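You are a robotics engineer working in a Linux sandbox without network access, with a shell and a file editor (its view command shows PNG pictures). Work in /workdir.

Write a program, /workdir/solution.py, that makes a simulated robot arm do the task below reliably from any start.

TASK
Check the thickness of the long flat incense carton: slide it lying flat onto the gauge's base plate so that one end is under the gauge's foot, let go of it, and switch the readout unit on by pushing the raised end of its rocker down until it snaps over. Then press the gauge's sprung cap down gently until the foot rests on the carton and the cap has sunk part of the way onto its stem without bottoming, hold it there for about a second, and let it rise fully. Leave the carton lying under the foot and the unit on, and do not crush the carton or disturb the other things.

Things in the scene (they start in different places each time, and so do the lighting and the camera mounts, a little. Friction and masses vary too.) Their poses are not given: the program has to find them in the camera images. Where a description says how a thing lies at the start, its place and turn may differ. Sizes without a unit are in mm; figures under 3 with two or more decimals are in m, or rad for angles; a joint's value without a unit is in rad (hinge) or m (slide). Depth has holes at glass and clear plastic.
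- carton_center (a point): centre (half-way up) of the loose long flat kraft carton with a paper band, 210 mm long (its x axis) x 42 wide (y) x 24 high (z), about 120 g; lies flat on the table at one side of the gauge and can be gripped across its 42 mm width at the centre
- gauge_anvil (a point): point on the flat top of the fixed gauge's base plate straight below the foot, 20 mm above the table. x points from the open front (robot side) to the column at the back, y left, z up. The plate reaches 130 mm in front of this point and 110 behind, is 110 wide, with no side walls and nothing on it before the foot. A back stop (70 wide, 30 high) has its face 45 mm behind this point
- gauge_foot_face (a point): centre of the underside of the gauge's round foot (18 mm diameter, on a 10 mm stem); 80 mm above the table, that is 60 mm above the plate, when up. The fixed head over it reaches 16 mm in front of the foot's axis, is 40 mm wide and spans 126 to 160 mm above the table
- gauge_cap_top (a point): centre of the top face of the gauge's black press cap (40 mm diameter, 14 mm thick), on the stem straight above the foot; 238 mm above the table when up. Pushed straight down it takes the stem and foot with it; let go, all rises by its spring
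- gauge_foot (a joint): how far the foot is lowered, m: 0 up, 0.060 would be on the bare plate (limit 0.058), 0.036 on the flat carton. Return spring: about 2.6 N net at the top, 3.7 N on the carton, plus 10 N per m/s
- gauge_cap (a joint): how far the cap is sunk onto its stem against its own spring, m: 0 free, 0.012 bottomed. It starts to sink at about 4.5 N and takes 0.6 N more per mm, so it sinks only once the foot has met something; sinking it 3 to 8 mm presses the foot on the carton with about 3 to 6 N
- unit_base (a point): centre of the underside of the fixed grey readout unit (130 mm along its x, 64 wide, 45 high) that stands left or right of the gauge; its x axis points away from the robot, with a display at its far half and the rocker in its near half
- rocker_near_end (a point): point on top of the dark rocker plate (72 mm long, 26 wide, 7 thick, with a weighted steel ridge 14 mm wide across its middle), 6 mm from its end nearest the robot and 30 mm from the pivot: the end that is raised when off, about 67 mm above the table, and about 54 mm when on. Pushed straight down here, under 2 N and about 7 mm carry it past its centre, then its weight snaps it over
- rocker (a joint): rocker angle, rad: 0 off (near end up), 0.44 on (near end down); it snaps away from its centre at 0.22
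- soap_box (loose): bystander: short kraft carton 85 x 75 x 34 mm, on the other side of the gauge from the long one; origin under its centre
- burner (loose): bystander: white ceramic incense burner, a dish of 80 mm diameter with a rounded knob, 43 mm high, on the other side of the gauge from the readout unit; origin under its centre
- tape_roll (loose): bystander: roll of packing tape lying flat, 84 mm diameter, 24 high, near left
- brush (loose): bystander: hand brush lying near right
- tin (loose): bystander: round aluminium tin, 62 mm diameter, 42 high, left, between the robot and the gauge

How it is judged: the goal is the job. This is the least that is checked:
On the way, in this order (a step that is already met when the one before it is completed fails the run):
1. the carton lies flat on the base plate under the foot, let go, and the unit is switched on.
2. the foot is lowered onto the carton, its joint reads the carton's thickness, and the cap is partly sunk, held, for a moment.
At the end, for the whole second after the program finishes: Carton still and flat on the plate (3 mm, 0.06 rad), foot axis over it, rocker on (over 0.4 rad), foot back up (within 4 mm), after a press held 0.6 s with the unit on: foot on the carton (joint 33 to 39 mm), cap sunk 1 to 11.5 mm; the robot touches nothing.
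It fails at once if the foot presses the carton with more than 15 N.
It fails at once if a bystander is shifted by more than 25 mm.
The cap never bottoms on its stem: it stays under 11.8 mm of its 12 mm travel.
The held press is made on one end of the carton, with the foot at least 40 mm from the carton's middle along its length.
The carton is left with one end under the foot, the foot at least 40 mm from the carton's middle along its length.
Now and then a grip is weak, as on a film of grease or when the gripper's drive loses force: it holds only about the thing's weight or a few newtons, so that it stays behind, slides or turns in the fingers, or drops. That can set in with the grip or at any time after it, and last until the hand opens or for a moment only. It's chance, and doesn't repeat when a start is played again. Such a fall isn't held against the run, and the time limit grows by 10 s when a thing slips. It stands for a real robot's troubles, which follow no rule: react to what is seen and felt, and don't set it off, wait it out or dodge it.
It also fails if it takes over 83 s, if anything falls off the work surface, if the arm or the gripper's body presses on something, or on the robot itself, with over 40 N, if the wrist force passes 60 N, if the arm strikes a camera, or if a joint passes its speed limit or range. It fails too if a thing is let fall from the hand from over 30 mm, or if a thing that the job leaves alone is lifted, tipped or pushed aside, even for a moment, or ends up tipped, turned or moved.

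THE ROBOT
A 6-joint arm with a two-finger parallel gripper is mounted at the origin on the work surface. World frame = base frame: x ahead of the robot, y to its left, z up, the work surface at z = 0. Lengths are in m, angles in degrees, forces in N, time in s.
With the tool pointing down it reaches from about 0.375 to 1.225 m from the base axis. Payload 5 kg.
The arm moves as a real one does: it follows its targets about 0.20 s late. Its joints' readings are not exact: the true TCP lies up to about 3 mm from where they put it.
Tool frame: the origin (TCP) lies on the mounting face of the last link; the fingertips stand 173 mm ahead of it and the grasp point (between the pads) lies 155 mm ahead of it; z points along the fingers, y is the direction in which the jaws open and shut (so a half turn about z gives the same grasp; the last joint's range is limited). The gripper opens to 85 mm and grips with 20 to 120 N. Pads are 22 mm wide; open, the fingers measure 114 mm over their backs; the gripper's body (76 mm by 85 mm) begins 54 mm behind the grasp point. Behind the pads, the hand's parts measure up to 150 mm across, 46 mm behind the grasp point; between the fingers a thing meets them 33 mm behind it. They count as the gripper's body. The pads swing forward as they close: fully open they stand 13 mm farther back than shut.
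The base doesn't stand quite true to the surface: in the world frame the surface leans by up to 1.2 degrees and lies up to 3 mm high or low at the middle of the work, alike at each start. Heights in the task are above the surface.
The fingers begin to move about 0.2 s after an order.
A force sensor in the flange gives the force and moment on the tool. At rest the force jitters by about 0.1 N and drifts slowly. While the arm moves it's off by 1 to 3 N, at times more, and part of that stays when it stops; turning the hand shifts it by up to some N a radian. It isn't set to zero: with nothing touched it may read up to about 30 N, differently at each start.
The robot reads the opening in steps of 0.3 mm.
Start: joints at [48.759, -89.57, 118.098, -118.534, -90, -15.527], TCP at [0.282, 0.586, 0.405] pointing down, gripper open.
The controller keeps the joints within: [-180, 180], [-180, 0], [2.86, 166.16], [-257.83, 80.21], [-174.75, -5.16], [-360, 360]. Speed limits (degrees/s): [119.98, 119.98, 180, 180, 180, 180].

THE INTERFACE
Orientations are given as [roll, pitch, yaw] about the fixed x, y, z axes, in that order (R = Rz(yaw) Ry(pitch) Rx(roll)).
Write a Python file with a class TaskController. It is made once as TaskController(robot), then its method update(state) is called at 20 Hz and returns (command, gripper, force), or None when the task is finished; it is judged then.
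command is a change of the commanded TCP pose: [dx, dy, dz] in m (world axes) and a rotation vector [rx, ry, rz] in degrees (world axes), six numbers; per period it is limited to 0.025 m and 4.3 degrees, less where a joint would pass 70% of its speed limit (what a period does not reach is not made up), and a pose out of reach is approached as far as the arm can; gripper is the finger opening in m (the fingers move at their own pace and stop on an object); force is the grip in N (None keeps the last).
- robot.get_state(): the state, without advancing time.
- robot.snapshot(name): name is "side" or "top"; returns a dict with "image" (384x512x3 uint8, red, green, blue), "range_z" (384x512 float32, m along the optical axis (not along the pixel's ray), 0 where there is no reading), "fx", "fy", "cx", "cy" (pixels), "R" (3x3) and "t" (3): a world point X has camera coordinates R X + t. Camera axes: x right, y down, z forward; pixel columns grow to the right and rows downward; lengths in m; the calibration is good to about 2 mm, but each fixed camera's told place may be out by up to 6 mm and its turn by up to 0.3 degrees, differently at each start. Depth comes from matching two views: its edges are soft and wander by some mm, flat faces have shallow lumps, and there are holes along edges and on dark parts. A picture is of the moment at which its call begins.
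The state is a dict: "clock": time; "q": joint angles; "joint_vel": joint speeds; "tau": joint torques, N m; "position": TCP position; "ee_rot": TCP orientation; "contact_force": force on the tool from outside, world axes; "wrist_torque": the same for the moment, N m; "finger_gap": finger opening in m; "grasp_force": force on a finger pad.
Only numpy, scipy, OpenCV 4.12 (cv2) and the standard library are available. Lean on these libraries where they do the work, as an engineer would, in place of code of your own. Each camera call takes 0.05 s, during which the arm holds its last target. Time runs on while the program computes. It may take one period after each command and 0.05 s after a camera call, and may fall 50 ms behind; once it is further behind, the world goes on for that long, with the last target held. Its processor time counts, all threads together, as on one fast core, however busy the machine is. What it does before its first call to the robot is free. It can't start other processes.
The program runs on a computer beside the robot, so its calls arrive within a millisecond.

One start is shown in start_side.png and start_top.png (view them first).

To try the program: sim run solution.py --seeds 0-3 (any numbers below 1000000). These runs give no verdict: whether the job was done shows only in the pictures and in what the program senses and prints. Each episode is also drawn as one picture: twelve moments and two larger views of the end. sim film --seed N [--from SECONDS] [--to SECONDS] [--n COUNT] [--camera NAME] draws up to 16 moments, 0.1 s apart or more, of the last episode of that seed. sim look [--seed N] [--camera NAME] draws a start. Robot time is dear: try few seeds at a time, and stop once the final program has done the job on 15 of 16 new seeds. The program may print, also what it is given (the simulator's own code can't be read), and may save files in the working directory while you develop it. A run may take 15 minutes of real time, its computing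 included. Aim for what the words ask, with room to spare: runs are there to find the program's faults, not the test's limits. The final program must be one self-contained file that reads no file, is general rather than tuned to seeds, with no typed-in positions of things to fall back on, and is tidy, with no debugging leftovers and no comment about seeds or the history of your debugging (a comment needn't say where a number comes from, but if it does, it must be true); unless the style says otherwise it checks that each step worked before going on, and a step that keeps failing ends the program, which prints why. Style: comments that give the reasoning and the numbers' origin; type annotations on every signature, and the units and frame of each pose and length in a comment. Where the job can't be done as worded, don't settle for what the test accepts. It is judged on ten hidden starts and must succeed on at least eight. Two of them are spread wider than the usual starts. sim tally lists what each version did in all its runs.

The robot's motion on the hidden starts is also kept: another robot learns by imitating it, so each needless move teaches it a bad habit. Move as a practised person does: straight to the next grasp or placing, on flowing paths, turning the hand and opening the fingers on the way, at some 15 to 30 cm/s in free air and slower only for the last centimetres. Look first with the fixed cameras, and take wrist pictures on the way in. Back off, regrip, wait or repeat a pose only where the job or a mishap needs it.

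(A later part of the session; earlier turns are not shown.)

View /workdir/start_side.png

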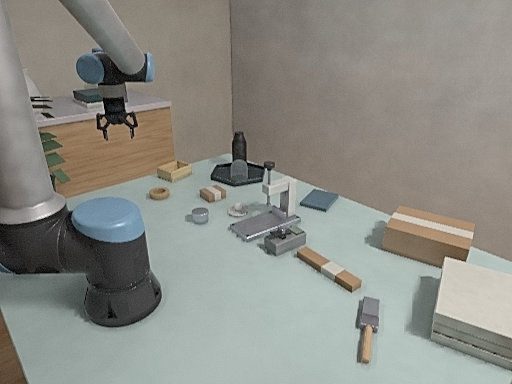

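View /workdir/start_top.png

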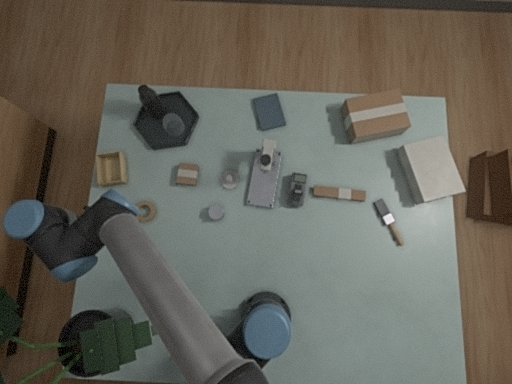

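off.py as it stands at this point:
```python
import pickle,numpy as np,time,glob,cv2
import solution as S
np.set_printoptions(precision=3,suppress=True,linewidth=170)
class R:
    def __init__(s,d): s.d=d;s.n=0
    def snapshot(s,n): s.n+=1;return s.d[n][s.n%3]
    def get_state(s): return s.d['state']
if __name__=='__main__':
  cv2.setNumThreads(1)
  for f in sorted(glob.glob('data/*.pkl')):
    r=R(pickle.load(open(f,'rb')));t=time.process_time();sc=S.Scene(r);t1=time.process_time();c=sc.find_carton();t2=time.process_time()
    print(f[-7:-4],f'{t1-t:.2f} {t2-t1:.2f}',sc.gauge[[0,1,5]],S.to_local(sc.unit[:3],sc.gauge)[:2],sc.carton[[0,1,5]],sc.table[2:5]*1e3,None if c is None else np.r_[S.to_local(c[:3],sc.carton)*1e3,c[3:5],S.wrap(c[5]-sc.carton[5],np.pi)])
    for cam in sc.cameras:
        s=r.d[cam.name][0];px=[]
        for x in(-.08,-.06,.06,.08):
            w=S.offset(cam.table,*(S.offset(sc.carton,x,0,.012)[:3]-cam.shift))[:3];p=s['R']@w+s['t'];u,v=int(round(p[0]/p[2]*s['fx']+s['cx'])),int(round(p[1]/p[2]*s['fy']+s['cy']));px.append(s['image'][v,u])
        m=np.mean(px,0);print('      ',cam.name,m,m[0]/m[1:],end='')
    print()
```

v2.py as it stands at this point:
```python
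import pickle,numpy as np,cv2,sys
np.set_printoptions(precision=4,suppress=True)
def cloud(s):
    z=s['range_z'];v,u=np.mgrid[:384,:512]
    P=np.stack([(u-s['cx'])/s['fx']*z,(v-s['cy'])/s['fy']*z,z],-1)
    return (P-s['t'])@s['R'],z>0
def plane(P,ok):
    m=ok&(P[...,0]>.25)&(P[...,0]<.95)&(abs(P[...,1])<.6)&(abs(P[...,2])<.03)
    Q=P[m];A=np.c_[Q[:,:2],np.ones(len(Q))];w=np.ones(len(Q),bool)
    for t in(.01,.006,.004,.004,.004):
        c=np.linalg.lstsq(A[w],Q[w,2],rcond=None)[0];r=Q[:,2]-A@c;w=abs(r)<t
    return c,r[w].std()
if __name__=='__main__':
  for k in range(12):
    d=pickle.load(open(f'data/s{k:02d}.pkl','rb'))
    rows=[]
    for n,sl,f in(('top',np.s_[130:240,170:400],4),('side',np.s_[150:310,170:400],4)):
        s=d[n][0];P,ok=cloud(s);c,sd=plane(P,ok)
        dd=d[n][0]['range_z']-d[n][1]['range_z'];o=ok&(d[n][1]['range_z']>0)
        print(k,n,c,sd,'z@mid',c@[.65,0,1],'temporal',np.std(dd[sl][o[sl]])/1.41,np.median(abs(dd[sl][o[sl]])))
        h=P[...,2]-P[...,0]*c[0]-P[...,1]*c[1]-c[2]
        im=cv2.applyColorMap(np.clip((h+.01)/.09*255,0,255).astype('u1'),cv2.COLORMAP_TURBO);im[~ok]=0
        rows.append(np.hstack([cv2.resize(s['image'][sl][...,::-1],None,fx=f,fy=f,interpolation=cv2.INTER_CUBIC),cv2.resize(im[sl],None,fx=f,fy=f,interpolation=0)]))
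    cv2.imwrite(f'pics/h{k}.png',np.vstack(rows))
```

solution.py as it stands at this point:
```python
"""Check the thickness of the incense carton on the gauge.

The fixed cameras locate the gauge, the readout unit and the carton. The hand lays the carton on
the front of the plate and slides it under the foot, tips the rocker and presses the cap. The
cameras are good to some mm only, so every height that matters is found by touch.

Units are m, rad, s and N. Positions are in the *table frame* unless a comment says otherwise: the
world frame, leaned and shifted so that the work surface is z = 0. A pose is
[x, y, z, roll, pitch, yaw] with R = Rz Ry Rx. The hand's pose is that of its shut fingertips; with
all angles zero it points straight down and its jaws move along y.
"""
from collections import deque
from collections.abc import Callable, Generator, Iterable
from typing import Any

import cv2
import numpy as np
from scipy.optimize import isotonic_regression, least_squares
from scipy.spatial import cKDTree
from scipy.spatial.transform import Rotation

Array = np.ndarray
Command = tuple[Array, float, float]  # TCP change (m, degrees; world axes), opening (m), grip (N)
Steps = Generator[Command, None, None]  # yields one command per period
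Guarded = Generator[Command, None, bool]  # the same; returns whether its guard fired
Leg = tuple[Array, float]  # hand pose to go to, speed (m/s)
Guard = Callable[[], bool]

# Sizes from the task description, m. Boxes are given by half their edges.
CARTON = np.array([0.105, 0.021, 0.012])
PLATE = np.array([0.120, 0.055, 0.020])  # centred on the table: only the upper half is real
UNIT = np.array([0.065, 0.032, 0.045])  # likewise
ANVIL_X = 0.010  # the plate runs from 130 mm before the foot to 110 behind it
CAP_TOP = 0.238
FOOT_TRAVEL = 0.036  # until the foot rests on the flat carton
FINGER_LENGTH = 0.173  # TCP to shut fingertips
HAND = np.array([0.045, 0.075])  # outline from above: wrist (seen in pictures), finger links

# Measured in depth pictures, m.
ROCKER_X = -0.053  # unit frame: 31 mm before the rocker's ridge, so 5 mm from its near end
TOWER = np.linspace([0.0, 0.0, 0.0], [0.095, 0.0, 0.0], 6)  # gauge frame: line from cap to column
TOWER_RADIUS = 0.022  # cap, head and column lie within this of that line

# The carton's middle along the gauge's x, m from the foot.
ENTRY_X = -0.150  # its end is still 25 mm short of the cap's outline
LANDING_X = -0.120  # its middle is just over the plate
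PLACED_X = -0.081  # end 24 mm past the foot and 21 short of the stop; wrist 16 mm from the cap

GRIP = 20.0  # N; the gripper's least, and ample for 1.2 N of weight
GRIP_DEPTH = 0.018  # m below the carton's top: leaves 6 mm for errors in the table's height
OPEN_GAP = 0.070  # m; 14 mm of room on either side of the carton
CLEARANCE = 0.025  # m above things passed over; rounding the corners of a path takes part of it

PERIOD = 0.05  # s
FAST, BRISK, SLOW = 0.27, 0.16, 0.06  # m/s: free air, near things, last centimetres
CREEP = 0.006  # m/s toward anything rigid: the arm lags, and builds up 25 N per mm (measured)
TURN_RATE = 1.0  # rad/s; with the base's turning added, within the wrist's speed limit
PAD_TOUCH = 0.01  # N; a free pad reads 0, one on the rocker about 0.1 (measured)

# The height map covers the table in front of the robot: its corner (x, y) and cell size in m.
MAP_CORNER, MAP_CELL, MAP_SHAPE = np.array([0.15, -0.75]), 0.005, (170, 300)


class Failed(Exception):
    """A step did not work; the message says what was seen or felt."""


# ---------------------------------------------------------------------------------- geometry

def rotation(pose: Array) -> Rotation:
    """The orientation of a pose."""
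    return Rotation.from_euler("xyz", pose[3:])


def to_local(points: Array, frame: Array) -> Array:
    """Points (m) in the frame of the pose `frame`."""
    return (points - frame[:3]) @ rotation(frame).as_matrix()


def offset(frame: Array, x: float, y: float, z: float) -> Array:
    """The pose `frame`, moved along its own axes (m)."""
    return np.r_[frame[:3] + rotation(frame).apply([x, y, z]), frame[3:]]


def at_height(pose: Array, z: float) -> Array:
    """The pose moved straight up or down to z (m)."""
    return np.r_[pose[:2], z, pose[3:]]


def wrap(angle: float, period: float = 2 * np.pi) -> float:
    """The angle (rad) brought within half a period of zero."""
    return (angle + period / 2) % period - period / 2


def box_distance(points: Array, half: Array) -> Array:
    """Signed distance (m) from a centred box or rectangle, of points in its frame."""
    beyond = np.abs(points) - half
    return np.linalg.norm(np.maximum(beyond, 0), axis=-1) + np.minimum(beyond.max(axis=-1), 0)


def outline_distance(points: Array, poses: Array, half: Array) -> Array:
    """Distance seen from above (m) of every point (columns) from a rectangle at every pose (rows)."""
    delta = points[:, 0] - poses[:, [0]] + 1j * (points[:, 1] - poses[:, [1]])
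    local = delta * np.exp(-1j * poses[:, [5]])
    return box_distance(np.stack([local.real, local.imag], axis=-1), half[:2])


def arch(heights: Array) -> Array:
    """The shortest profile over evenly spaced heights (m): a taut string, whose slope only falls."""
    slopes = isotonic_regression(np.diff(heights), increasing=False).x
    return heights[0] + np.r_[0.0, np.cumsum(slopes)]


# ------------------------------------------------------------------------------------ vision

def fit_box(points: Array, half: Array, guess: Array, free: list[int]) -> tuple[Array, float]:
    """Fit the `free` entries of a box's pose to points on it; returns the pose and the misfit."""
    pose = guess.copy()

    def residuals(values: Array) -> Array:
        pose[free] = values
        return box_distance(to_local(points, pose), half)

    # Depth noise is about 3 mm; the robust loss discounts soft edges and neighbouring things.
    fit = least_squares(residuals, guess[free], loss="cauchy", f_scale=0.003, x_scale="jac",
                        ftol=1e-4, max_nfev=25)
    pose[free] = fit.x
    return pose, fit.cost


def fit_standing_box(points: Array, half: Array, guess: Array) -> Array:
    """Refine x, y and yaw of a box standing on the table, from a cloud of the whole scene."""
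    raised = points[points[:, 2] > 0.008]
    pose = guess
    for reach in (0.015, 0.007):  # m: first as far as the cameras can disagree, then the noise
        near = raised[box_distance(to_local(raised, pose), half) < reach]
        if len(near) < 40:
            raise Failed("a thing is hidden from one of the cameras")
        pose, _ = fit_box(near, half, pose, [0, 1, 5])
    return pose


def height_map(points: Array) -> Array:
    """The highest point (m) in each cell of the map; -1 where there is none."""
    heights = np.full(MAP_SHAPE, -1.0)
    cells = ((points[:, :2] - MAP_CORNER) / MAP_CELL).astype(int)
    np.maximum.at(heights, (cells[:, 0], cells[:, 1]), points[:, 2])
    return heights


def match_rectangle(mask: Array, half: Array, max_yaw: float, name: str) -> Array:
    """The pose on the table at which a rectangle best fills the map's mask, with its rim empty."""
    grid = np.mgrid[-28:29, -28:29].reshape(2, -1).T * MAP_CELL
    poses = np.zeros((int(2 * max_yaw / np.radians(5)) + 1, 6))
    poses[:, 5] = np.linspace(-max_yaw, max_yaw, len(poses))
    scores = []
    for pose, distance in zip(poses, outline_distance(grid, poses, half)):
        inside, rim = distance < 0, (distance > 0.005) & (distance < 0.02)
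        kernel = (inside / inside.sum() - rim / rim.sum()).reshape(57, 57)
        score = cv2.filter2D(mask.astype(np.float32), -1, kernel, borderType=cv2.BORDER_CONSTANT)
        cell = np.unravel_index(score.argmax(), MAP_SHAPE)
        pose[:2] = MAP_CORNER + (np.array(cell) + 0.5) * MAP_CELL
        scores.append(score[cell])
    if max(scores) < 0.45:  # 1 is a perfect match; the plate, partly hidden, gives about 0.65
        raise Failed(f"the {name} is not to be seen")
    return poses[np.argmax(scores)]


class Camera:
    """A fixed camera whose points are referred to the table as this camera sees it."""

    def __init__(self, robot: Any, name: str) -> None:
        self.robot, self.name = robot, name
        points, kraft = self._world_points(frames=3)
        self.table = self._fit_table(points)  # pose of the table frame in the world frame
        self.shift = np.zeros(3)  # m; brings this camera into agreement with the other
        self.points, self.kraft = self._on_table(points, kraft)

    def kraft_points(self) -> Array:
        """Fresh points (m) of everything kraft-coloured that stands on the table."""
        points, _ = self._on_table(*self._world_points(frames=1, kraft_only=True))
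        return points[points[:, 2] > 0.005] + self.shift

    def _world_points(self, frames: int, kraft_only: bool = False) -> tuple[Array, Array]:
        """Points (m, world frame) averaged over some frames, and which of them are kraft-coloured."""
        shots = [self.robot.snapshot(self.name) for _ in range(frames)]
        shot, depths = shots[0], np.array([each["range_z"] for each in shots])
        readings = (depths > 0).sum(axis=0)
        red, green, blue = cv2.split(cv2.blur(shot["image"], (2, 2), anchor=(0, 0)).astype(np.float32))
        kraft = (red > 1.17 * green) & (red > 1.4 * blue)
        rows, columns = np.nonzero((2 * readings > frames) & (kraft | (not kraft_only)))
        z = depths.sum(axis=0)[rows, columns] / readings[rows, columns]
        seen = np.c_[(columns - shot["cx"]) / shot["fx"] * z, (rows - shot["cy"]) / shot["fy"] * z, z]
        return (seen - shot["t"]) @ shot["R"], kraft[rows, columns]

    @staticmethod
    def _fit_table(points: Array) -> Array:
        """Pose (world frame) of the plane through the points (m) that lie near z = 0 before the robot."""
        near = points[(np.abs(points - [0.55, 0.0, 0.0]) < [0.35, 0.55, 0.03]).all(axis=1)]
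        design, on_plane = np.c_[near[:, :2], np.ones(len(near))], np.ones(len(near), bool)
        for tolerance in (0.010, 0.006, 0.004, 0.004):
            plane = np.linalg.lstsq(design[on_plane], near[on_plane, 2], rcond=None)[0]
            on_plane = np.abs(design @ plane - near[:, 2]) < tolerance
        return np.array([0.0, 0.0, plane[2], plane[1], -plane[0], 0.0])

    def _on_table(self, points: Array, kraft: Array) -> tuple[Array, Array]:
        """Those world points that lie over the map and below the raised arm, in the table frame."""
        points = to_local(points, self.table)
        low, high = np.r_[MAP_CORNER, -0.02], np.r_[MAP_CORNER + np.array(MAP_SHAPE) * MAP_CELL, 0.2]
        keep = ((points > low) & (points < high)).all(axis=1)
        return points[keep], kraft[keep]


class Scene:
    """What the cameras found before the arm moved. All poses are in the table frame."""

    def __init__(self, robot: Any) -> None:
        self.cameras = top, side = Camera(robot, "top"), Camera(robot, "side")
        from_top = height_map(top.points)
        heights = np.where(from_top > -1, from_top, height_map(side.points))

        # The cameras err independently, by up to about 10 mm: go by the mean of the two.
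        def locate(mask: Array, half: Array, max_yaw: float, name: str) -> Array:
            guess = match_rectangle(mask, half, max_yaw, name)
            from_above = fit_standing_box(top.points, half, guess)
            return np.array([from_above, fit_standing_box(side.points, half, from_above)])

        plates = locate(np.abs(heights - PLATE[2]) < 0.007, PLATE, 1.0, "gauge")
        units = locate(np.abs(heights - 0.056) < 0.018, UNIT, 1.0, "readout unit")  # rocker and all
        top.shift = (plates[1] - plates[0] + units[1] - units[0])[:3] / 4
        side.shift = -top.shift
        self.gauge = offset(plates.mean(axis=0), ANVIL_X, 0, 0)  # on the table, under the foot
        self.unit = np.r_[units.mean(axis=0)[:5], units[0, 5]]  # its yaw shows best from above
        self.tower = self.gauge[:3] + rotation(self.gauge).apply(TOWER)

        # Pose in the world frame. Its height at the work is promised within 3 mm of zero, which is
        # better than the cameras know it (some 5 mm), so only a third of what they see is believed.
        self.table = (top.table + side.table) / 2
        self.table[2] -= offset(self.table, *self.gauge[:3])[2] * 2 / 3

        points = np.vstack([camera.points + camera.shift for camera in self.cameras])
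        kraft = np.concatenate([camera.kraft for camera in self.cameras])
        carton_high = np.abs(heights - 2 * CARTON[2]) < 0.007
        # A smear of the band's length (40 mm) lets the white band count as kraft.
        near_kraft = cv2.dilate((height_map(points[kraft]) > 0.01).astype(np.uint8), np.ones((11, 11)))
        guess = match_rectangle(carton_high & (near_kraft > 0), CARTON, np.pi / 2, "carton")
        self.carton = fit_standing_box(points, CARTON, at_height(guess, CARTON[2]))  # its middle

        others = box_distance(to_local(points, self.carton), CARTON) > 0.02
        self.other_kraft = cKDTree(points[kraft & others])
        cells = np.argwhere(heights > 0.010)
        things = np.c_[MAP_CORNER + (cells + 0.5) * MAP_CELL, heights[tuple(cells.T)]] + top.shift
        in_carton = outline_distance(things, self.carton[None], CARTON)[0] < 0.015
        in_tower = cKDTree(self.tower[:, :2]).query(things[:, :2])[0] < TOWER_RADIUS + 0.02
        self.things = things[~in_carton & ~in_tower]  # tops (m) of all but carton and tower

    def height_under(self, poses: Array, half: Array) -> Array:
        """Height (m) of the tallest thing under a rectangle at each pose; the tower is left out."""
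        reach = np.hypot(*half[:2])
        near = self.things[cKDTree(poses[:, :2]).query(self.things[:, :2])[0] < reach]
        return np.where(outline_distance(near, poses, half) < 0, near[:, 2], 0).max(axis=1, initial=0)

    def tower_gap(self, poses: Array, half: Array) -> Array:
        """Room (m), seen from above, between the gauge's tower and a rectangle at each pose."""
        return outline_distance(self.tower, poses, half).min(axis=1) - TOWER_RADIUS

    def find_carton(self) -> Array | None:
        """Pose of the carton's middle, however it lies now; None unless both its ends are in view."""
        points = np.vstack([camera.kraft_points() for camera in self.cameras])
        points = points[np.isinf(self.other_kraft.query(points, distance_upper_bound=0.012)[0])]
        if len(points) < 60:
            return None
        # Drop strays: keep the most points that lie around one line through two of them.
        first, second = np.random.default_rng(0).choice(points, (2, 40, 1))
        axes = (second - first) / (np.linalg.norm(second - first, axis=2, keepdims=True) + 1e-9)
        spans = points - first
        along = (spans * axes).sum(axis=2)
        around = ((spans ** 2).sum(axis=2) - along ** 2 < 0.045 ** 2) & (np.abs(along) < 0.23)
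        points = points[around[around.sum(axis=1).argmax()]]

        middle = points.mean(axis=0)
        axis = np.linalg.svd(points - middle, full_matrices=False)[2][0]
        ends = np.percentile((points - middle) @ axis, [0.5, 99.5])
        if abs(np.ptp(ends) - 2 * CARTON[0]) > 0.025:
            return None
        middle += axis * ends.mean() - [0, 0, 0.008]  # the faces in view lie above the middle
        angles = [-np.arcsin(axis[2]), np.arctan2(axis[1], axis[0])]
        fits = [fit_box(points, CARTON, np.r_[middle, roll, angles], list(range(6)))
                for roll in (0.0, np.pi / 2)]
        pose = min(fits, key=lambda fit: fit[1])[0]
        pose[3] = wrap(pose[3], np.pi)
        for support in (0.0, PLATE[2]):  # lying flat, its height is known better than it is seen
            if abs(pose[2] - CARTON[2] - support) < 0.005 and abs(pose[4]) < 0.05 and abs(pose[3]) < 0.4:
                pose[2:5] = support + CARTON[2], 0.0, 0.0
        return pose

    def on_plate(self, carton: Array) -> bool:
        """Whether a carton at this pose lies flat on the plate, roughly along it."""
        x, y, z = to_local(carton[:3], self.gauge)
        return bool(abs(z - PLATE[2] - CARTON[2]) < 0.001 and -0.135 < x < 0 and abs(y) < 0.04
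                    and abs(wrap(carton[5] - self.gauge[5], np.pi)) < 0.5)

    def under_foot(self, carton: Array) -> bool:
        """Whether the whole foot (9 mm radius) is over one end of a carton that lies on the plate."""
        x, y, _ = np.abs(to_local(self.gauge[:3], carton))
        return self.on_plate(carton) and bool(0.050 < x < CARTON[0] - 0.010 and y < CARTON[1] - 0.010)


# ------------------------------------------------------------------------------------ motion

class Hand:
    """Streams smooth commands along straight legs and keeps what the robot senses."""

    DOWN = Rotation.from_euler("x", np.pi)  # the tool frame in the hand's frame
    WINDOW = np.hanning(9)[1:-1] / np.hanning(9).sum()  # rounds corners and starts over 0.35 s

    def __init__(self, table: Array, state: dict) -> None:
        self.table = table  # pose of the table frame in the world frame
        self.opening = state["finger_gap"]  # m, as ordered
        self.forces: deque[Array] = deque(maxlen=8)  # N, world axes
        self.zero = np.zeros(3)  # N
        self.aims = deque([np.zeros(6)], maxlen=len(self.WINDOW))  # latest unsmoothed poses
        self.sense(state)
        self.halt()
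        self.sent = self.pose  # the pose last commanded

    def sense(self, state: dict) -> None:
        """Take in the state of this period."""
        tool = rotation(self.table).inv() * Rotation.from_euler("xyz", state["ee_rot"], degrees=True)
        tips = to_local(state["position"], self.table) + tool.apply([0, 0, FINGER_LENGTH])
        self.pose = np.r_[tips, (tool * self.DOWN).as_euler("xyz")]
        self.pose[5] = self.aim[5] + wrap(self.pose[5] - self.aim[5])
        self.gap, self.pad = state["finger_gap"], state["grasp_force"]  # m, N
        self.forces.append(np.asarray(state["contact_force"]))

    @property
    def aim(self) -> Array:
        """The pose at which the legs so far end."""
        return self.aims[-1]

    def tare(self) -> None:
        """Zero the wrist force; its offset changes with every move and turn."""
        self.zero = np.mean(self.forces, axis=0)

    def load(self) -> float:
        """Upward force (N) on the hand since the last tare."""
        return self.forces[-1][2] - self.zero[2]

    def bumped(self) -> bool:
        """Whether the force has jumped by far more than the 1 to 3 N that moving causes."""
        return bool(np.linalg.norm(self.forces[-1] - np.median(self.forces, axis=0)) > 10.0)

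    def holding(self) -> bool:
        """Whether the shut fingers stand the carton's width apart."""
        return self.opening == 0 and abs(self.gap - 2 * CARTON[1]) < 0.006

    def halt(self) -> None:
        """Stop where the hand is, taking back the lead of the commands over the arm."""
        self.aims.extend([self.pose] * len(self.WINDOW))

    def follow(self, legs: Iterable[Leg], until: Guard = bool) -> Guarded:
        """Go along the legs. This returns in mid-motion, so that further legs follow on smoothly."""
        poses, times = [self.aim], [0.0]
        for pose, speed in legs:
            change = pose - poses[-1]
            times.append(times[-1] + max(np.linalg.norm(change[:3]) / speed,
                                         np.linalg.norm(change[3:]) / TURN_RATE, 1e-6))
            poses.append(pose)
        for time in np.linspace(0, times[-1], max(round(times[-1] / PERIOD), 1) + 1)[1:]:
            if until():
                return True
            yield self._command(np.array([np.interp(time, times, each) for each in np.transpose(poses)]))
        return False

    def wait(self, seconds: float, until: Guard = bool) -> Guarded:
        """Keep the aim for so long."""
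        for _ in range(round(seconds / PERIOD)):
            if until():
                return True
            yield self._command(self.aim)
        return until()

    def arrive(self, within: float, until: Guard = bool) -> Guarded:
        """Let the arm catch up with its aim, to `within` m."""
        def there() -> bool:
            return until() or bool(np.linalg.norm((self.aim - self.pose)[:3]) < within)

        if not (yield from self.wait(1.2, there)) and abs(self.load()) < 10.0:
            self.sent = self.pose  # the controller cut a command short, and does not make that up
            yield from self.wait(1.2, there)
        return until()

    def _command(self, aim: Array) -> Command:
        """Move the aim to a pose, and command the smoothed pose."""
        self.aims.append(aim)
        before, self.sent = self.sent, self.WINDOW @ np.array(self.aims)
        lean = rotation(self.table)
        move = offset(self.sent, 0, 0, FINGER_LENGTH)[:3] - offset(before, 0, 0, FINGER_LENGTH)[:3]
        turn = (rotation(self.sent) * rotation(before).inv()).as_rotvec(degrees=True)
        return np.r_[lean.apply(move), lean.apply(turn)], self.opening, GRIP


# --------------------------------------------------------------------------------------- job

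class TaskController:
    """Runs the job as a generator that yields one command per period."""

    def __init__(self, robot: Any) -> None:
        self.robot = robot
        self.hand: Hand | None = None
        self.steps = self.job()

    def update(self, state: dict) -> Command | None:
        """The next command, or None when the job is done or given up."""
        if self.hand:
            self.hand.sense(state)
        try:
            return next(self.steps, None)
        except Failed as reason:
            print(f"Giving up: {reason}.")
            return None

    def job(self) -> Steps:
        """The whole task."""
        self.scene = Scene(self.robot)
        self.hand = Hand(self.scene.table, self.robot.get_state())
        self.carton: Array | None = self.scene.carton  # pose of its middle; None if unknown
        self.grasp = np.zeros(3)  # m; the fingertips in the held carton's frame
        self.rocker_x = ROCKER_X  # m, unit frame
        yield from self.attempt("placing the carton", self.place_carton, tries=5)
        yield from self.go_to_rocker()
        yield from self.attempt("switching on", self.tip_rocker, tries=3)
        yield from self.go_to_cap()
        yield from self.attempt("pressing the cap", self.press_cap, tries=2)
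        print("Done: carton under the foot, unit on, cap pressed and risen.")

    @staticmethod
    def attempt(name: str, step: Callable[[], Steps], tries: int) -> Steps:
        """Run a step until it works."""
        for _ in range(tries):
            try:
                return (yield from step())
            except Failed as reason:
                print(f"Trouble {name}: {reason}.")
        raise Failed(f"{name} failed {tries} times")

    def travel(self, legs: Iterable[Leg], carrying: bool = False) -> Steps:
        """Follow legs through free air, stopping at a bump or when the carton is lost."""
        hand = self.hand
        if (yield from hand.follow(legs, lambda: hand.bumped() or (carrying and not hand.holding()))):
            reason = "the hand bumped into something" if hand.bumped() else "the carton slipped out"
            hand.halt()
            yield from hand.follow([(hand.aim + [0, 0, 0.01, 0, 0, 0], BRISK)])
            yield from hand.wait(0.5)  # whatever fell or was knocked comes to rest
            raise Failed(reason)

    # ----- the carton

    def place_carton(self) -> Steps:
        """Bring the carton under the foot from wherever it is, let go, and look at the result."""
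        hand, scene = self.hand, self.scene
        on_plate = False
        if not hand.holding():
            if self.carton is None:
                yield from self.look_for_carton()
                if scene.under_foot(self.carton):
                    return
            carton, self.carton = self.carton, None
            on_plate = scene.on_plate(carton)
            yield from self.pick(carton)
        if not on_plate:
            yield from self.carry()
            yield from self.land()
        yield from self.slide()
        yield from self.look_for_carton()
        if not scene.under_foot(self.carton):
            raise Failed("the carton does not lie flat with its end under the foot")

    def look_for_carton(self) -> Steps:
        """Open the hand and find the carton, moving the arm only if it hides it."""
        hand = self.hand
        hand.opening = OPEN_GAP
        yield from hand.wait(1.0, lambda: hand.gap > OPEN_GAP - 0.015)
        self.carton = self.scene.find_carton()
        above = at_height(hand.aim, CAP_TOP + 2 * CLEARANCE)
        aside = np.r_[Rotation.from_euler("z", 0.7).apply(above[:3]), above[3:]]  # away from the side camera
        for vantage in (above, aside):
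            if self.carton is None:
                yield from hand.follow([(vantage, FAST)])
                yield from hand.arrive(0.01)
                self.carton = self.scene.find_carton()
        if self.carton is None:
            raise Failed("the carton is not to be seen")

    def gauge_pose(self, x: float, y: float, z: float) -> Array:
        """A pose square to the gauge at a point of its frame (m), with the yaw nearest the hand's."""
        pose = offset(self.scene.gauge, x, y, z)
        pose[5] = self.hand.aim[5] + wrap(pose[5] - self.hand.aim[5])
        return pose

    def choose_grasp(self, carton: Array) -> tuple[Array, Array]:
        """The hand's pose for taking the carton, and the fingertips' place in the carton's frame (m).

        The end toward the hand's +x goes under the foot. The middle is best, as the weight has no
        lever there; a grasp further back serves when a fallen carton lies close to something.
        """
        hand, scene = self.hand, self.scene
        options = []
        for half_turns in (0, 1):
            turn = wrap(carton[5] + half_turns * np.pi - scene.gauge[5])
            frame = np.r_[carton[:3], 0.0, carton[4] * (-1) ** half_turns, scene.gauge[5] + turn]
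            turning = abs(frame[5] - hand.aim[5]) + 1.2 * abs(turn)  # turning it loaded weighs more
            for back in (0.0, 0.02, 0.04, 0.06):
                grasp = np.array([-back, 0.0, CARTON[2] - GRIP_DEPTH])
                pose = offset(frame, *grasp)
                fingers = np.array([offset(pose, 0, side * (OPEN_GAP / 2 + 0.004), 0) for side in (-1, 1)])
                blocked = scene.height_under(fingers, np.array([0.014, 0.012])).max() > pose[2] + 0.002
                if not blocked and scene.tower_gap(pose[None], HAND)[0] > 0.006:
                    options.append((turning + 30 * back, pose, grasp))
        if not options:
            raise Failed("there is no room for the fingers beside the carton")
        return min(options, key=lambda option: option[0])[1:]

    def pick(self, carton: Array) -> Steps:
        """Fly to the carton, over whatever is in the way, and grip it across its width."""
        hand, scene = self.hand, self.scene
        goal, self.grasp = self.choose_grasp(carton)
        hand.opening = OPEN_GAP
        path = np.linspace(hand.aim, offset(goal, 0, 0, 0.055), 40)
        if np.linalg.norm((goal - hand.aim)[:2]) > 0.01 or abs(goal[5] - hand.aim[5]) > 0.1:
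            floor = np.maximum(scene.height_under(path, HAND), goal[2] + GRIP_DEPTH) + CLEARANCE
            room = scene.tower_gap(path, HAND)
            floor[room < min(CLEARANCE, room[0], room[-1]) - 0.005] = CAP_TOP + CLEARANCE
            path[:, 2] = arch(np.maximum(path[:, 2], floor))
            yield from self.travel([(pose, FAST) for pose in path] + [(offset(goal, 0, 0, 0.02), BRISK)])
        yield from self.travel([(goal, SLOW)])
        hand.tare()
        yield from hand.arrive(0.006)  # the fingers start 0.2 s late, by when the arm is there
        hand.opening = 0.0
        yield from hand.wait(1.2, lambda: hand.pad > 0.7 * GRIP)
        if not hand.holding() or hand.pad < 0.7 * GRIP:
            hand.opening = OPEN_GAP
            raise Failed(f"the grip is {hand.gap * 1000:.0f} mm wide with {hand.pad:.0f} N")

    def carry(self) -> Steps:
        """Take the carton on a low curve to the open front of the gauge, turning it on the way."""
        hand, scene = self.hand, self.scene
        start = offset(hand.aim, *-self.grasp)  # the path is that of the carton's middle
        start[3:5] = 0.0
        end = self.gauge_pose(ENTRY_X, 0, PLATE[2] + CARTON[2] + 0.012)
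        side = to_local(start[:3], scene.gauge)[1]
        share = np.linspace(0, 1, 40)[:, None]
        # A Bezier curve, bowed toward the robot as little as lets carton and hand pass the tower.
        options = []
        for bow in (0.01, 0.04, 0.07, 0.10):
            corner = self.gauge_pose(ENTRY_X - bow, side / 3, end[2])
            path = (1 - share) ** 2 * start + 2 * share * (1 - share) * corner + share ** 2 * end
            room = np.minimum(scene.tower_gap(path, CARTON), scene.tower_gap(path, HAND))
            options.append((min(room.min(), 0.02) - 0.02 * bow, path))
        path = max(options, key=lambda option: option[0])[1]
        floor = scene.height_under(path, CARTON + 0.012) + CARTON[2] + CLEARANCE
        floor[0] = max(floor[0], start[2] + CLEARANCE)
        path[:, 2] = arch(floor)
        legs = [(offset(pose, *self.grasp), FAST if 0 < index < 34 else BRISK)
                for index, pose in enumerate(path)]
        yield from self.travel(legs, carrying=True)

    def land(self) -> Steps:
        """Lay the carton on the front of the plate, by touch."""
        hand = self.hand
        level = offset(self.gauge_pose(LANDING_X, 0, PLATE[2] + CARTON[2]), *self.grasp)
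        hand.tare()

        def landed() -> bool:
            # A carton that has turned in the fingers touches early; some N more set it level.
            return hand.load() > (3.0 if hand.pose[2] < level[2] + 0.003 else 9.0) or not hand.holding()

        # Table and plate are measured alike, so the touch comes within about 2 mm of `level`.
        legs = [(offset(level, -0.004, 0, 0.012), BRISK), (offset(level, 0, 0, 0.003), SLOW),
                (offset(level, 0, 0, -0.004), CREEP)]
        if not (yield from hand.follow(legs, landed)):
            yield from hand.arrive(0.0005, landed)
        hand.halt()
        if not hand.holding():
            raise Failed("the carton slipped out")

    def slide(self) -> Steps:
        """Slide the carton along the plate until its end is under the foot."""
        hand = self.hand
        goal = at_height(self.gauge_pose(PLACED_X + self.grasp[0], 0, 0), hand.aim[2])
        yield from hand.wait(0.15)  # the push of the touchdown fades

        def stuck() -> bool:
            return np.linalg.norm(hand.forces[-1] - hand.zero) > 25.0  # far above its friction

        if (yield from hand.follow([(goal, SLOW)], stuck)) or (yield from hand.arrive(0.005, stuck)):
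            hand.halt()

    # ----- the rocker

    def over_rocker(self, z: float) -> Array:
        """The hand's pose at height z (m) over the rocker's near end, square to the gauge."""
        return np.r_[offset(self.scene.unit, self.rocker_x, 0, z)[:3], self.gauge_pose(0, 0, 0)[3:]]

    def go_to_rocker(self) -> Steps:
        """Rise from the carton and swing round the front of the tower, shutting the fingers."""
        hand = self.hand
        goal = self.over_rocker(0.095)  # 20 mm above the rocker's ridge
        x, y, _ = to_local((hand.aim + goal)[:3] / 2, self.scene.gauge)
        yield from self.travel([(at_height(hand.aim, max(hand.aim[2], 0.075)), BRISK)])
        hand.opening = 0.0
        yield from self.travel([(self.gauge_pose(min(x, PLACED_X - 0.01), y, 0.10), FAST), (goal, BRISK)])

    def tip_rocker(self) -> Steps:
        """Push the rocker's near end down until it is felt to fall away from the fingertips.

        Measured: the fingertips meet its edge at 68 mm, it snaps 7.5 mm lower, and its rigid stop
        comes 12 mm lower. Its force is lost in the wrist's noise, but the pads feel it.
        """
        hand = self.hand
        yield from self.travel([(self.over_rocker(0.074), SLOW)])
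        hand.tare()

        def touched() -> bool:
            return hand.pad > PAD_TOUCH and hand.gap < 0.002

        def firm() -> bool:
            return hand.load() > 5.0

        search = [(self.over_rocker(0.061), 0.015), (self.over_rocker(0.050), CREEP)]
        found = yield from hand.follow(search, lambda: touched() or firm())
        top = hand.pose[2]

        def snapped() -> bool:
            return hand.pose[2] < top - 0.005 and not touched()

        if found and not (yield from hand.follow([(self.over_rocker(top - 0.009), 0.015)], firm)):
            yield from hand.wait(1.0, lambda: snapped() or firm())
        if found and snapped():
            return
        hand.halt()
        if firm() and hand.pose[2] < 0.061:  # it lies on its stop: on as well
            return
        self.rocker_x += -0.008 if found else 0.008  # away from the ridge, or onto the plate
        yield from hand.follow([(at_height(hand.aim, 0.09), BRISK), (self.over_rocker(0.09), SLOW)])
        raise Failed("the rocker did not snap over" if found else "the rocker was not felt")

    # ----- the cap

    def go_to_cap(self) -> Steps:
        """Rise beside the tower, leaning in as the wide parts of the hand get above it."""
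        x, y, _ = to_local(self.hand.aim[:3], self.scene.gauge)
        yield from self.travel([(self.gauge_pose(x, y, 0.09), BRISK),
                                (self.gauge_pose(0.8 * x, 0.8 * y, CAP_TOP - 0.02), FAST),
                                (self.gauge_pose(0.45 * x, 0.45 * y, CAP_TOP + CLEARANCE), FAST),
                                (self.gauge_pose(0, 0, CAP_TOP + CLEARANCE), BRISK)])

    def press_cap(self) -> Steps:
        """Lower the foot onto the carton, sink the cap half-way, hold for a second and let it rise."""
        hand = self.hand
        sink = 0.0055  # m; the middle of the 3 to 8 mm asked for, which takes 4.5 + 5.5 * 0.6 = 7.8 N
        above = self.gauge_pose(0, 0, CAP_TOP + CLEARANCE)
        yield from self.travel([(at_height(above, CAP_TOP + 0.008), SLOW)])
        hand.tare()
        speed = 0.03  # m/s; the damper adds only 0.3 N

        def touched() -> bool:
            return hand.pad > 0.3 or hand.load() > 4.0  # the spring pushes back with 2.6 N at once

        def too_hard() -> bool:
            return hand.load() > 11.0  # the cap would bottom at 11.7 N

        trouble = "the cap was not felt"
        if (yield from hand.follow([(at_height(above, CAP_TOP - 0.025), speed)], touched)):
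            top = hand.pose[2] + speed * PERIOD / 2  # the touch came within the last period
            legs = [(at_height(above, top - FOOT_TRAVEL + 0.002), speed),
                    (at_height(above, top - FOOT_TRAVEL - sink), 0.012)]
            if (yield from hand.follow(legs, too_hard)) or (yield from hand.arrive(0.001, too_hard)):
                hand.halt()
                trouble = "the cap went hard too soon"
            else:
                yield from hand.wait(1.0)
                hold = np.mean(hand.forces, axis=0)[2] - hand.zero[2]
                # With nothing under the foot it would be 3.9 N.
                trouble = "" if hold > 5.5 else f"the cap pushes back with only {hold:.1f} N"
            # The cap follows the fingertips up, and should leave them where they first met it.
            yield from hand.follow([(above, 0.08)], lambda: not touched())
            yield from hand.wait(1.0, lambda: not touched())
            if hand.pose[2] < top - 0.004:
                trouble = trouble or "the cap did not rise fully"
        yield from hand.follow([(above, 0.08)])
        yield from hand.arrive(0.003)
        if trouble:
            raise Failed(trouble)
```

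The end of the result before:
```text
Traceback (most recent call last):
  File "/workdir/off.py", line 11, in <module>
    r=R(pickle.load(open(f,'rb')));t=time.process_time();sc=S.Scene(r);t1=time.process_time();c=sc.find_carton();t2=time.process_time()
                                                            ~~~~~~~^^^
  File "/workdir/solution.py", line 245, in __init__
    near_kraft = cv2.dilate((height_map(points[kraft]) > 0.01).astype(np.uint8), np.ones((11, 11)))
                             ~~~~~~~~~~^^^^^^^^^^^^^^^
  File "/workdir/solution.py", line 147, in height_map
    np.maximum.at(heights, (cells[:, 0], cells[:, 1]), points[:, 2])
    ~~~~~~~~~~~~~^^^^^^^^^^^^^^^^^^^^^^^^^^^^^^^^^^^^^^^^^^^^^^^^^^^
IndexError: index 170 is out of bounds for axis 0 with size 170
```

```bash
cd /workdir; python3 - <<'E'
s=open('solution.py').read()
s=s.replace("cells = ((points[:, :2] - MAP_CORNER) / MAP_CELL).astype(int)","cells = ((points[:, :2] - MAP_CORNER) / MAP_CELL).astype(int).clip(0, np.array(MAP_SHAPE) - 1)")
open('solution.py','w').write(s)
E
OMP_NUM_THREADS=1 python3 off.py
```

```text
s00 1.07 0.10 [ 0.512  0.058 -0.296] [-0.036  0.144] [ 0.411 -0.313 -0.768] [  2.231 -10.272   4.284] [-4.872 -0.049  0.     0.     0.     0.003]
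       top [139.75 115.25  92.5 ] [1.213 1.511]       side [164.   131.75 101.75] [1.245 1.612]
s01 1.06 0.09 [ 0.55  -0.009 -0.25 ] [-0.024  0.144] [ 0.448 -0.276 -0.966] [  1.069 -10.298   3.866] [1.968 0.921 0.    0.    0.    0.003]
       top [132.5  108.25  84.75] [1.224 1.563]       side [148.5  122.25  97.5 ] [1.215 1.523]
s02 0.79 0.07 [0.492 0.02  0.054] [-0.025  0.141] [0.44  0.428 0.943] [  1.463 -16.413   1.994] [ 3.447  0.301 -8.173  1.52  -0.003 -0.004]
       top [109.5   89.    68.25] [1.23  1.604]       side [123.   101.75  80.25] [1.209 1.533]
s03 0.75 0.09 [ 0.581  0.079 -0.241] [-0.041  0.145] [ 0.498 -0.246  1.312] [  0.632 -10.68   -2.369] [-0.078 -0.363  0.     0.     0.     0.01 ]
       top [124.25 101.5   80.5 ] [1.224 1.543]       side [169.5  136.5  105.75] [1.242 1.603]
s04 0.78 0.05 [ 0.594 -0.005  0.249] [-0.036  0.14 ] [0.564 0.353 1.222] [ 1.193 -9.723  3.696] [-0.19   1.104 -9.701 -1.552 -0.003 -0.012]
       top [127.25 103.5   79.25] [1.229 1.606]       side [100.5  81.5  63.5] [1.233 1.583]
s05 0.76 0.09 [ 0.555 -0.012 -0.137] [-0.048 -0.145] [ 0.537  0.337 -1.43 ] [  1.471 -10.266   1.816] [-2.904 -2.54   0.     0.     0.     0.019]
       top [110.25  89.5   68.5 ] [1.232 1.609]       side [135.75 112.75  90.25] [1.204 1.504]
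s06 0.76 0.07 [ 0.544  0.066 -0.088] [-0.019 -0.142] [ 0.493 -0.235  0.06 ] [  1.538 -14.745  -0.407] [0.429 0.427 0.    0.    0.    0.004]
       top [129.75 110.5   91.5 ] [1.174 1.418]       side [124.25  98.75  75.25] [1.258 1.651]
s07 0.85 0.06 [ 0.607  0.125 -0.165] [-0.026  0.14 ] [ 0.401 -0.395 -0.417] [  1.324 -12.426  -0.765] [-14.058  -6.801   0.      0.      0.     -0.015]
       top [146.5  122.   101.75] [1.201 1.44 ]       side [168.5  143.25 115.5 ] [1.176 1.459]
s08 0.83 0.07 [ 0.579 -0.01   0.172] [-0.024 -0.145] [ 0.461 -0.274 -1.346] [  0.478 -13.173   2.925] [ 5.322 -3.083  0.     0.     0.     0.033]
       top [126.5  104.    81.75] [1.216 1.547]       side [160.   132.75 107.5 ] [1.205 1.488]
s09 0.94 0.09 [0.524 0.086 0.164] [-0.03 -0.14] [ 0.496 -0.286 -1.543] [ 2.145 -9.981  2.71 ] [-1.49  -2.871  0.     0.     0.     0.057]
       top [131.25 105.25  80.5 ] [1.247 1.63 ]       side [161.25 134.5  107.75] [1.199 1.497]
s10 0.88 0.08 [ 0.603  0.069 -0.217] [-0.038  0.146] [ 0.598 -0.259 -1.219] [ 1.399 -7.973  2.966] [ 4.398  5.557  0.     0.     0.    -0.026]
       top [123.5  101.    80.75] [1.223 1.529]       side [128.75 107.75  86.5 ] [1.195 1.488]
s11 0.85 0.07 [ 0.568  0.097 -0.276] [-0.047 -0.14 ] [ 0.355 -0.426 -1.029] [  3.753 -11.547   3.26 ] [-5.781  1.434  0.     0.     0.    -0.009]
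       top [151.75 126.    99.75] [1.204 1.521]       side [164.75 138.   112.  ] [1.194 1.471]
```

```bash
cd /workdir; cat > col.py <<'E'
import pickle,glob,numpy as np,cv2,solution as S
from off import R
from v2 import cloud
np.set_printoptions(precision=2,suppress=True,linewidth=170,floatmode='fixed',sign=' ')
for f in sorted(glob.glob('data/*.pkl')):
    r=R(pickle.load(open(f,'rb')));sc=S.Scene(r)
    for cam in sc.cameras:
        s=r.d[cam.name][0];P,ok=cloud(s);P=S.to_local(P,cam.table)+cam.shift;im=cv2.blur(s['image'],(3,3)).astype(float)+1;w=np.log(im[...,0]/im[...,2])
        L=S.to_local(P,sc.carton);c=ok&(S.box_distance(L,S.CARTON)<.003)&(P[...,2]>.01)&(abs(L[...,0])>.05)
        G=S.to_local(P,sc.gauge);g=ok&(abs(G[...,0])<.12)&(abs(G[...,1])<.055)&(P[...,2]>.012)
        U=S.to_local(P,sc.unit);u=ok&(S.box_distance(U,S.UNIT)<.01)&(P[...,2]>.012)
        print(f[-7:-4],cam.name[:3],*(np.percentile(w[m],[2,50,98]) for m in(c,g,u)))
E
python3 col.py; python3 - <<'E'
import cProfile,pickle,pstats,sys
sys.path.insert(0,'/workdir')
import solution as S,off,cv2
cv2.setNumThreads(1)
r=off.R(pickle.load(open('/workdir/data/s03.pkl','rb')))
p=cProfile.Profile();p.enable();sc=S.Scene(r);p.disable();pstats.Stats(p).sort_stats('cumtime').print_stats('solution',14)
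E
```

```text
s00 top [ 0.12  0.32  0.44] [ 0.00  0.03  0.05] [-0.05 -0.02  0.03]
s00 sid [ 0.23  0.44  0.47] [-0.02  0.04  0.06] [-0.05 -0.02  0.04]
s01 top [ 0.10  0.34  0.45] [ 0.00  0.02  0.06] [-0.05 -0.02  0.03]
s01 sid [ 0.17  0.38  0.41] [-0.03  0.03  0.06] [-0.05 -0.03  0.02]
s02 top [ 0.16  0.38  0.48] [-0.03 -0.01  0.04] [-0.05 -0.02  0.03]
s02 sid [ 0.06  0.34  0.46] [-0.06  0.00  0.03] [-0.08 -0.03  0.00]
s03 top [ 0.12  0.35  0.45] [-0.04 -0.03  0.03] [-0.06 -0.02  0.02]
s03 sid [ 0.23  0.44  0.56] [-0.01  0.03  0.09] [-0.01  0.02  0.07]
s04 top [ 0.13  0.38  0.48] [-0.02  0.00  0.03] [-0.05 -0.03  0.03]
s04 sid [ 0.23  0.41  0.48] [-0.06 -0.01  0.06] [-0.09 -0.05  0.00]
s05 top [ 0.13  0.38  0.48] [-0.05 -0.03  0.03] [-0.06 -0.03  0.01]
s05 sid [ 0.17  0.41  0.46] [-0.05  0.00  0.06] [-0.04 -0.01  0.03]
s06 top [ 0.09  0.27  0.36] [-0.03 -0.01  0.05] [-0.07 -0.04  0.00]
s06 sid [ 0.25  0.45  0.54] [-0.02  0.03  0.09] [-0.10 -0.03  0.03]
s07 top [ 0.11  0.31  0.39] [-0.03 -0.02  0.04] [-0.07 -0.03  0.03]
s07 sid [ 0.17  0.34  0.38] [-0.05 -0.01  0.06] [-0.08 -0.04  0.00]
s08 top [ 0.12  0.34  0.45] [-0.03 -0.01  0.07] [-0.06 -0.03  0.02]
s08 sid [ 0.15  0.33  0.39] [-0.05  0.00  0.08] [-0.05 -0.02  0.02]
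s09 top [ 0.14  0.39  0.48] [ 0.01  0.04  0.06] [-0.03  0.01  0.05]
s09 sid [ 0.24  0.37  0.41] [-0.02  0.03  0.05] [-0.02  0.01  0.03]
s10 top [ 0.11  0.33  0.42] [-0.03 -0.02  0.04] [-0.04 -0.02  0.02]
s10 sid [ 0.16  0.34  0.41] [-0.06 -0.01  0.07] [-0.04 -0.01  0.02]
s11 top [ 0.14  0.35  0.44] [ 0.00  0.02  0.05] [-0.05 -0.02  0.03]
s11 sid [ 0.18  0.36  0.40] [-0.01  0.03  0.05] [-0.05 -0.03  0.02]
         22347 function calls (22257 primitive calls) in 1.159 seconds

   Ordered by: cumulative time
   List reduced from 253 to 17 due to restriction <'solution'>
   List reduced from 17 to 14 due to restriction <14>

   ncalls  tottime  percall  cumtime  percall filename:lineno(function)
        1    0.017    0.017    1.159    1.159 /workdir/solution.py:217(__init__)
        3    0.020    0.007    0.699    0.233 /workdir/solution.py:151(match_rectangle)
        2    0.000    0.000    0.509    0.255 /workdir/solution.py:223(locate)
        2    0.002    0.001    0.218    0.109 /workdir/solution.py:172(__init__)
        5    0.008    0.002    0.174    0.035 /workdir/solution.py:131(fit_standing_box)
       10    0.000    0.000    0.133    0.013 /workdir/solution.py:116(fit_box)
      184    0.037    0.000    0.133    0.001 /workdir/solution.py:95(box_distance)
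        2    0.053    0.027    0.096    0.048 /workdir/solution.py:184(_world_points)
        2    0.042    0.021    0.076    0.038 /workdir/solution.py:196(_fit_table)
      169    0.002    0.000    0.059    0.000 /workdir/solution.py:120(residuals)
        4    0.004    0.001    0.056    0.014 /workdir/solution.py:101(outline_distance)
      182    0.033    0.000    0.047    0.000 /workdir/solution.py:75(to_local)
        2    0.018    0.009    0.044    0.022 /workdir/solution.py:206(_on_table)
        3    0.005    0.002    0.017    0.006 /workdir/solution.py:143(height_map)
```

```bash
cd /workdir; python3 - <<'E'
s=open('solution.py').read()
s=s.replace('''        red, green, blue = cv2.split(cv2.blur(shot["image"], (2, 2), anchor=(0, 0)).astype(np.float32))
        kraft = (red > 1.17 * green) & (red > 1.4 * blue)
''','''        red, _, blue = cv2.split(cv2.blur(shot["image"], (3, 3)))
        kraft = red > 1.2 * blue  # measured: about 1.45 on the carton, under 1.1 on gauge and unit
''')
s=s.replace("rim / rim.sum()).reshape(57, 57)","rim / rim.sum()).reshape(57, 57).astype(np.float32)")
s=s.replace('''        pose = min(fits, key=lambda fit: fit[1])[0]
''','''
        def in_table(pose: Array) -> bool:
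            return pose[2] - np.abs(rotation(pose).as_matrix()[2]) @ CARTON < -0.007

        pose = min(fits, key=lambda fit: (in_table(fit[0]), fit[1]))[0]
''')
open('solution.py','w').write(s)
E
OMP_NUM_THREADS=1 python3 off.py | grep -v top
cat > wrap.py <<'E'

# ---- development wrapper
import pickle as _pk
np.set_printoptions(precision=3,suppress=True,linewidth=170)
_Base=TaskController
_find=Scene.find_carton
_S={}
def _f(s):
    rec={};orig=[c.robot for c in s.cameras]
    class P:
        def snapshot(_,n): rec[n]=orig[0].snapshot(n);return rec[n]
    for c in s.cameras:c.robot=P()
    p=_find(s)
    for c,o in zip(s.cameras,orig):c.robot=o
    _S['pics'][f"look{len(_S['pics'])}"]=(rec,p)
    print(f"  {_S['t']:.2f} look",None if p is None else np.r_[to_local(p[:3],s.gauge)*1e3,p[3:5],wrap(p[5]-s.gauge[5],np.pi)])
    return p
Scene.find_carton=_f
class TaskController(_Base):
    def __init__(s,r):
        super().__init__(r);s.log=[];_S['pics']={};s.last='';s.tl=[]
    def tag(s):
        g=s.steps;n=[]
        while g is not None and hasattr(g,'gi_code'): n.append(g.gi_code.co_name);g=g.gi_yieldfrom
        n=[x for x in n if x not in('job','attempt','place_carton','travel','follow','wait','arrive')]
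        return n[-1] if n else '-'
    def hook(s,c,st): return c
    def update(s,st):
        _S['t']=st['clock'];c=super().update(st)
        if c is None:
            k=f"{abs(s.log[0][1]['contact_force'][0])*1e3:.0f}" if s.log else 'x'
            _pk.dump((s.log,_S['pics']),open(f'/workdir/logs/{k}.pkl','wb'));_pk.dump({a:b for a,b in vars(s.scene).items() if a!='cameras'},open(f'/workdir/logs/{k}.sc','wb'))
            print('log',k,'gauge',s.scene.gauge[[0,1,5]],'unit',to_local(s.scene.unit[:3],s.scene.gauge)[:2],'carton',s.scene.carton[[0,1,5]]);print(' '.join(s.tl))
            for t in('tip_rocker','press_cap'):
                L=[l for l in s.log if l[0]==t];T=[l for l in L if l[1]['grasp_force']>.01 and l[1]['finger_gap']<.002]
                if T: print(t,f"touch {T[0][3][2]*1e3:.1f} last {T[-1][3][2]*1e3:.1f} low {min(l[3][2] for l in s.log[s.log.index(L[0]):][:len(L)+12])*1e3:.1f} padmax {max(l[1]['grasp_force'] for l in T):.2f} Fmax {max(l[1]['contact_force'][2] for l in L)-np.mean([l[1]['contact_force'][2] for l in L[:10]]):.1f}")
            return None
        t=s.tag()
        if t!=s.last: s.tl.append(f"{t}@{st['clock']:.1f}");s.last=t
        s.log.append(_E((t,st,s.hand.sent.copy(),s.hand.pose.copy())));s.log[-1]=tuple(s.log[-1])
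        return s.hook(c,st)
_E=tuple
E
sed -i 's/s.log\[s.log.index(L\[0\]):\]/[x for x in s.log if x[1]["clock"]>=L[0][1]["clock"]]/; s/x\[1\]\["clock"\]>=L\[0\]\[1\]\["clock"\]/x[1]['"'clock'"']>=L[0][1]['"'clock'"']/' wrap.py
cat solution.py wrap.py > dev.py; sim run dev.py --seeds 0-3
```

```text
s00 1.10 0.12 [ 0.512  0.058 -0.296] [-0.036  0.144] [ 0.411 -0.313 -0.768] [  2.231 -10.272   4.284] [-0.37  -0.     0.     0.     0.     0.001]
s01 1.05 0.11 [ 0.55  -0.009 -0.25 ] [-0.024  0.144] [ 0.448 -0.276 -0.966] [  1.069 -10.298   3.866] [-0.655  0.438  0.     0.     0.    -0.004]
s02 1.02 0.08 [0.492 0.02  0.054] [-0.025  0.141] [0.44  0.428 0.943] [  1.463 -16.413   1.994] [ 1.677 -0.233  0.     0.     0.    -0.01 ]
s03 0.87 0.11 [ 0.581  0.079 -0.241] [-0.041  0.145] [ 0.498 -0.246  1.312] [  0.632 -10.68   -2.369] [-0.147 -0.019  0.     0.     0.    -0.   ]
s04 0.85 0.07 [ 0.594 -0.005  0.249] [-0.036  0.14 ] [0.564 0.353 1.222] [ 1.193 -9.723  3.696] [0.388 0.01  0.    0.    0.    0.004]
s05 0.87 0.13 [ 0.555 -0.012 -0.137] [-0.048 -0.145] [ 0.537  0.337 -1.43 ] [  1.471 -10.266   1.816] [-1.295 -1.049  0.     0.     0.     0.011]
s06 0.90 0.13 [ 0.544  0.066 -0.088] [-0.019 -0.142] [ 0.493 -0.235  0.06 ] [  1.538 -14.745  -0.407] [ 0.417  0.12   0.     0.     0.    -0.   ]
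s07 1.00 0.13 [ 0.607  0.125 -0.165] [-0.026  0.14 ] [ 0.401 -0.395 -0.417] [  1.324 -12.426  -0.765] [ 0.942  0.508  0.     0.     0.    -0.001]
s08 1.00 0.12 [ 0.579 -0.01   0.172] [-0.024 -0.145] [ 0.461 -0.274 -1.346] [  0.478 -13.173   2.925] [-0.166  0.497  0.     0.     0.    -0.   ]
s09 1.06 0.13 [0.524 0.086 0.164] [-0.03 -0.14] [ 0.496 -0.286 -1.543] [ 2.145 -9.981  2.71 ] [-0.405  0.399  0.     0.     0.     0.003]
s10 0.96 0.12 [ 0.603  0.069 -0.217] [-0.038  0.146] [ 0.598 -0.259 -1.219] [ 1.399 -7.973  2.966] [-2.529  0.05   0.     0.     0.     0.   ]
s11 1.06 0.10 [ 0.568  0.097 -0.276] [-0.047 -0.14 ] [ 0.355 -0.426 -1.029] [  3.753 -11.547   3.26 ] [-0.331  0.113  0.     0.     0.     0.001]
seed 0: ran (20.09 s, 0.19 s of it while the program computed)
  peaks (forces smoothed over 0.04 s; joint_speed as a share of its limit): {'wrist_N': 18.1, 'joint_speed': 0.37}
  printed:
      9.79 look [-78.177  -1.602  32.      0.      0.     -0.01 ]
    Done: carton under the foot, unit on, cap pressed and risen.
    log 6103 gauge [ 0.512  0.058 -0.296] unit [-0.036  0.144] carton [ 0.411 -0.313 -0.768]
    pick@0.0 carry@5.2 land@7.1 slide@8.3 look_for_carton@9.4 go_to_rocker@9.8 tip_rocker@10.9 go_to_cap@12.5 press_cap@13.9
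    tip_rocker touch 68.6 last 61.8 low 60.2 padmax 0.12 Fmax 1.2
    press_cap touch 238.3 last 235.4 low 197.8 padmax 3.70 Fmax 7.4
seed 1: ran (30.6 s, 0.25 s of it while the program computed)
  peaks (forces smoothed over 0.04 s; joint_speed as a share of its limit): {'wrist_N': 35.49, 'joint_speed': 0.35}
  printed:
    Trouble placing the carton: the hand bumped into something.
    Trouble placing the carton: the hand bumped into something.
      9.30 look None
      11.75 look None
      13.40 look None
    Trouble placing the carton: the carton is not to be seen.
      13.40 look None
      13.65 look None
      15.30 look [-105.483  -31.774   32.       0.       0.      -0.04 ]
      20.50 look [-82.893   3.89   32.      0.      0.     -0.011]
    Done: carton under the foot, unit on, cap pressed and risen.
    log 1626 gauge [ 0.594 -0.005  0.249] unit [-0.036  0.14 ] carton [0.564 0.353 1.222]
    pick@0.0 carry@3.4 land@7.2 slide@7.8 look_for_carton@8.9 pick@15.3 slide@19.1 look_for_carton@20.1 go_to_rocker@20.5 tip_rocker@21.6 go_to_cap@23.1 press_cap@24.5
    tip_rocker touch 69.3 last 62.5 low 60.8 padmax 0.18 Fmax 0.9
    press_cap touch 239.7 last 240.0 low 199.2 padmax 3.52 Fmax 7.9
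seed 2: ran (20.22 s, 0.17 s of it while the program computed)
  peaks (forces smoothed over 0.04 s; joint_speed as a share of its limit): {'wrist_N': 10.1, 'joint_speed': 0.48}
  printed:
      9.68 look [-81.282   1.426  32.      0.      0.     -0.034]
    Done: carton under the foot, unit on, cap pressed and risen.
    log 459 gauge [ 0.581  0.079 -0.241] unit [-0.041  0.145] carton [ 0.498 -0.246  1.312]
    pick@0.0 carry@5.0 land@7.0 slide@8.2 look_for_carton@9.3 go_to_rocker@9.7 tip_rocker@10.8 go_to_cap@12.5 press_cap@13.9
    tip_rocker touch 67.1 last 60.4 low 58.7 padmax 0.17 Fmax 0.5
    press_cap touch 236.7 last 235.9 low 194.8 padmax 3.93 Fmax 7.9
seed 3: ran (18.02 s, 0.23 s of it while the program computed)
  peaks (forces smoothed over 0.04 s; joint_speed as a share of its limit): {'wrist_N': 23.67, 'joint_speed': 0.38}
  printed:
      7.88 look [-80.481  -2.235  32.      0.      0.     -0.001]
    Done: carton under the foot, unit on, cap pressed and risen.
    log 5464 gauge [0.492 0.02  0.054] unit [-0.025  0.141] carton [0.44  0.428 0.943]
    pick@0.0 carry@3.1 land@5.0 slide@6.4 look_for_carton@7.5 go_to_rocker@7.9 tip_rocker@9.0 go_to_cap@10.5 press_cap@11.9
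    tip_rocker touch 69.4 last 63.3 low 61.2 padmax 0.21 Fmax 0.7
    press_cap touch 238.3 last 235.4 low 197.7 padmax 3.68 Fmax 7.3
seed 0 drawn, picture: /workdir/pics/film_18_0.png
seed 1 drawn, picture: /workdir/pics/film_18_1.png
seed 2 drawn, picture: /workdir/pics/film_18_2.png
seed 3 drawn, picture: /workdir/pics/film_18_3.png
4 run
```

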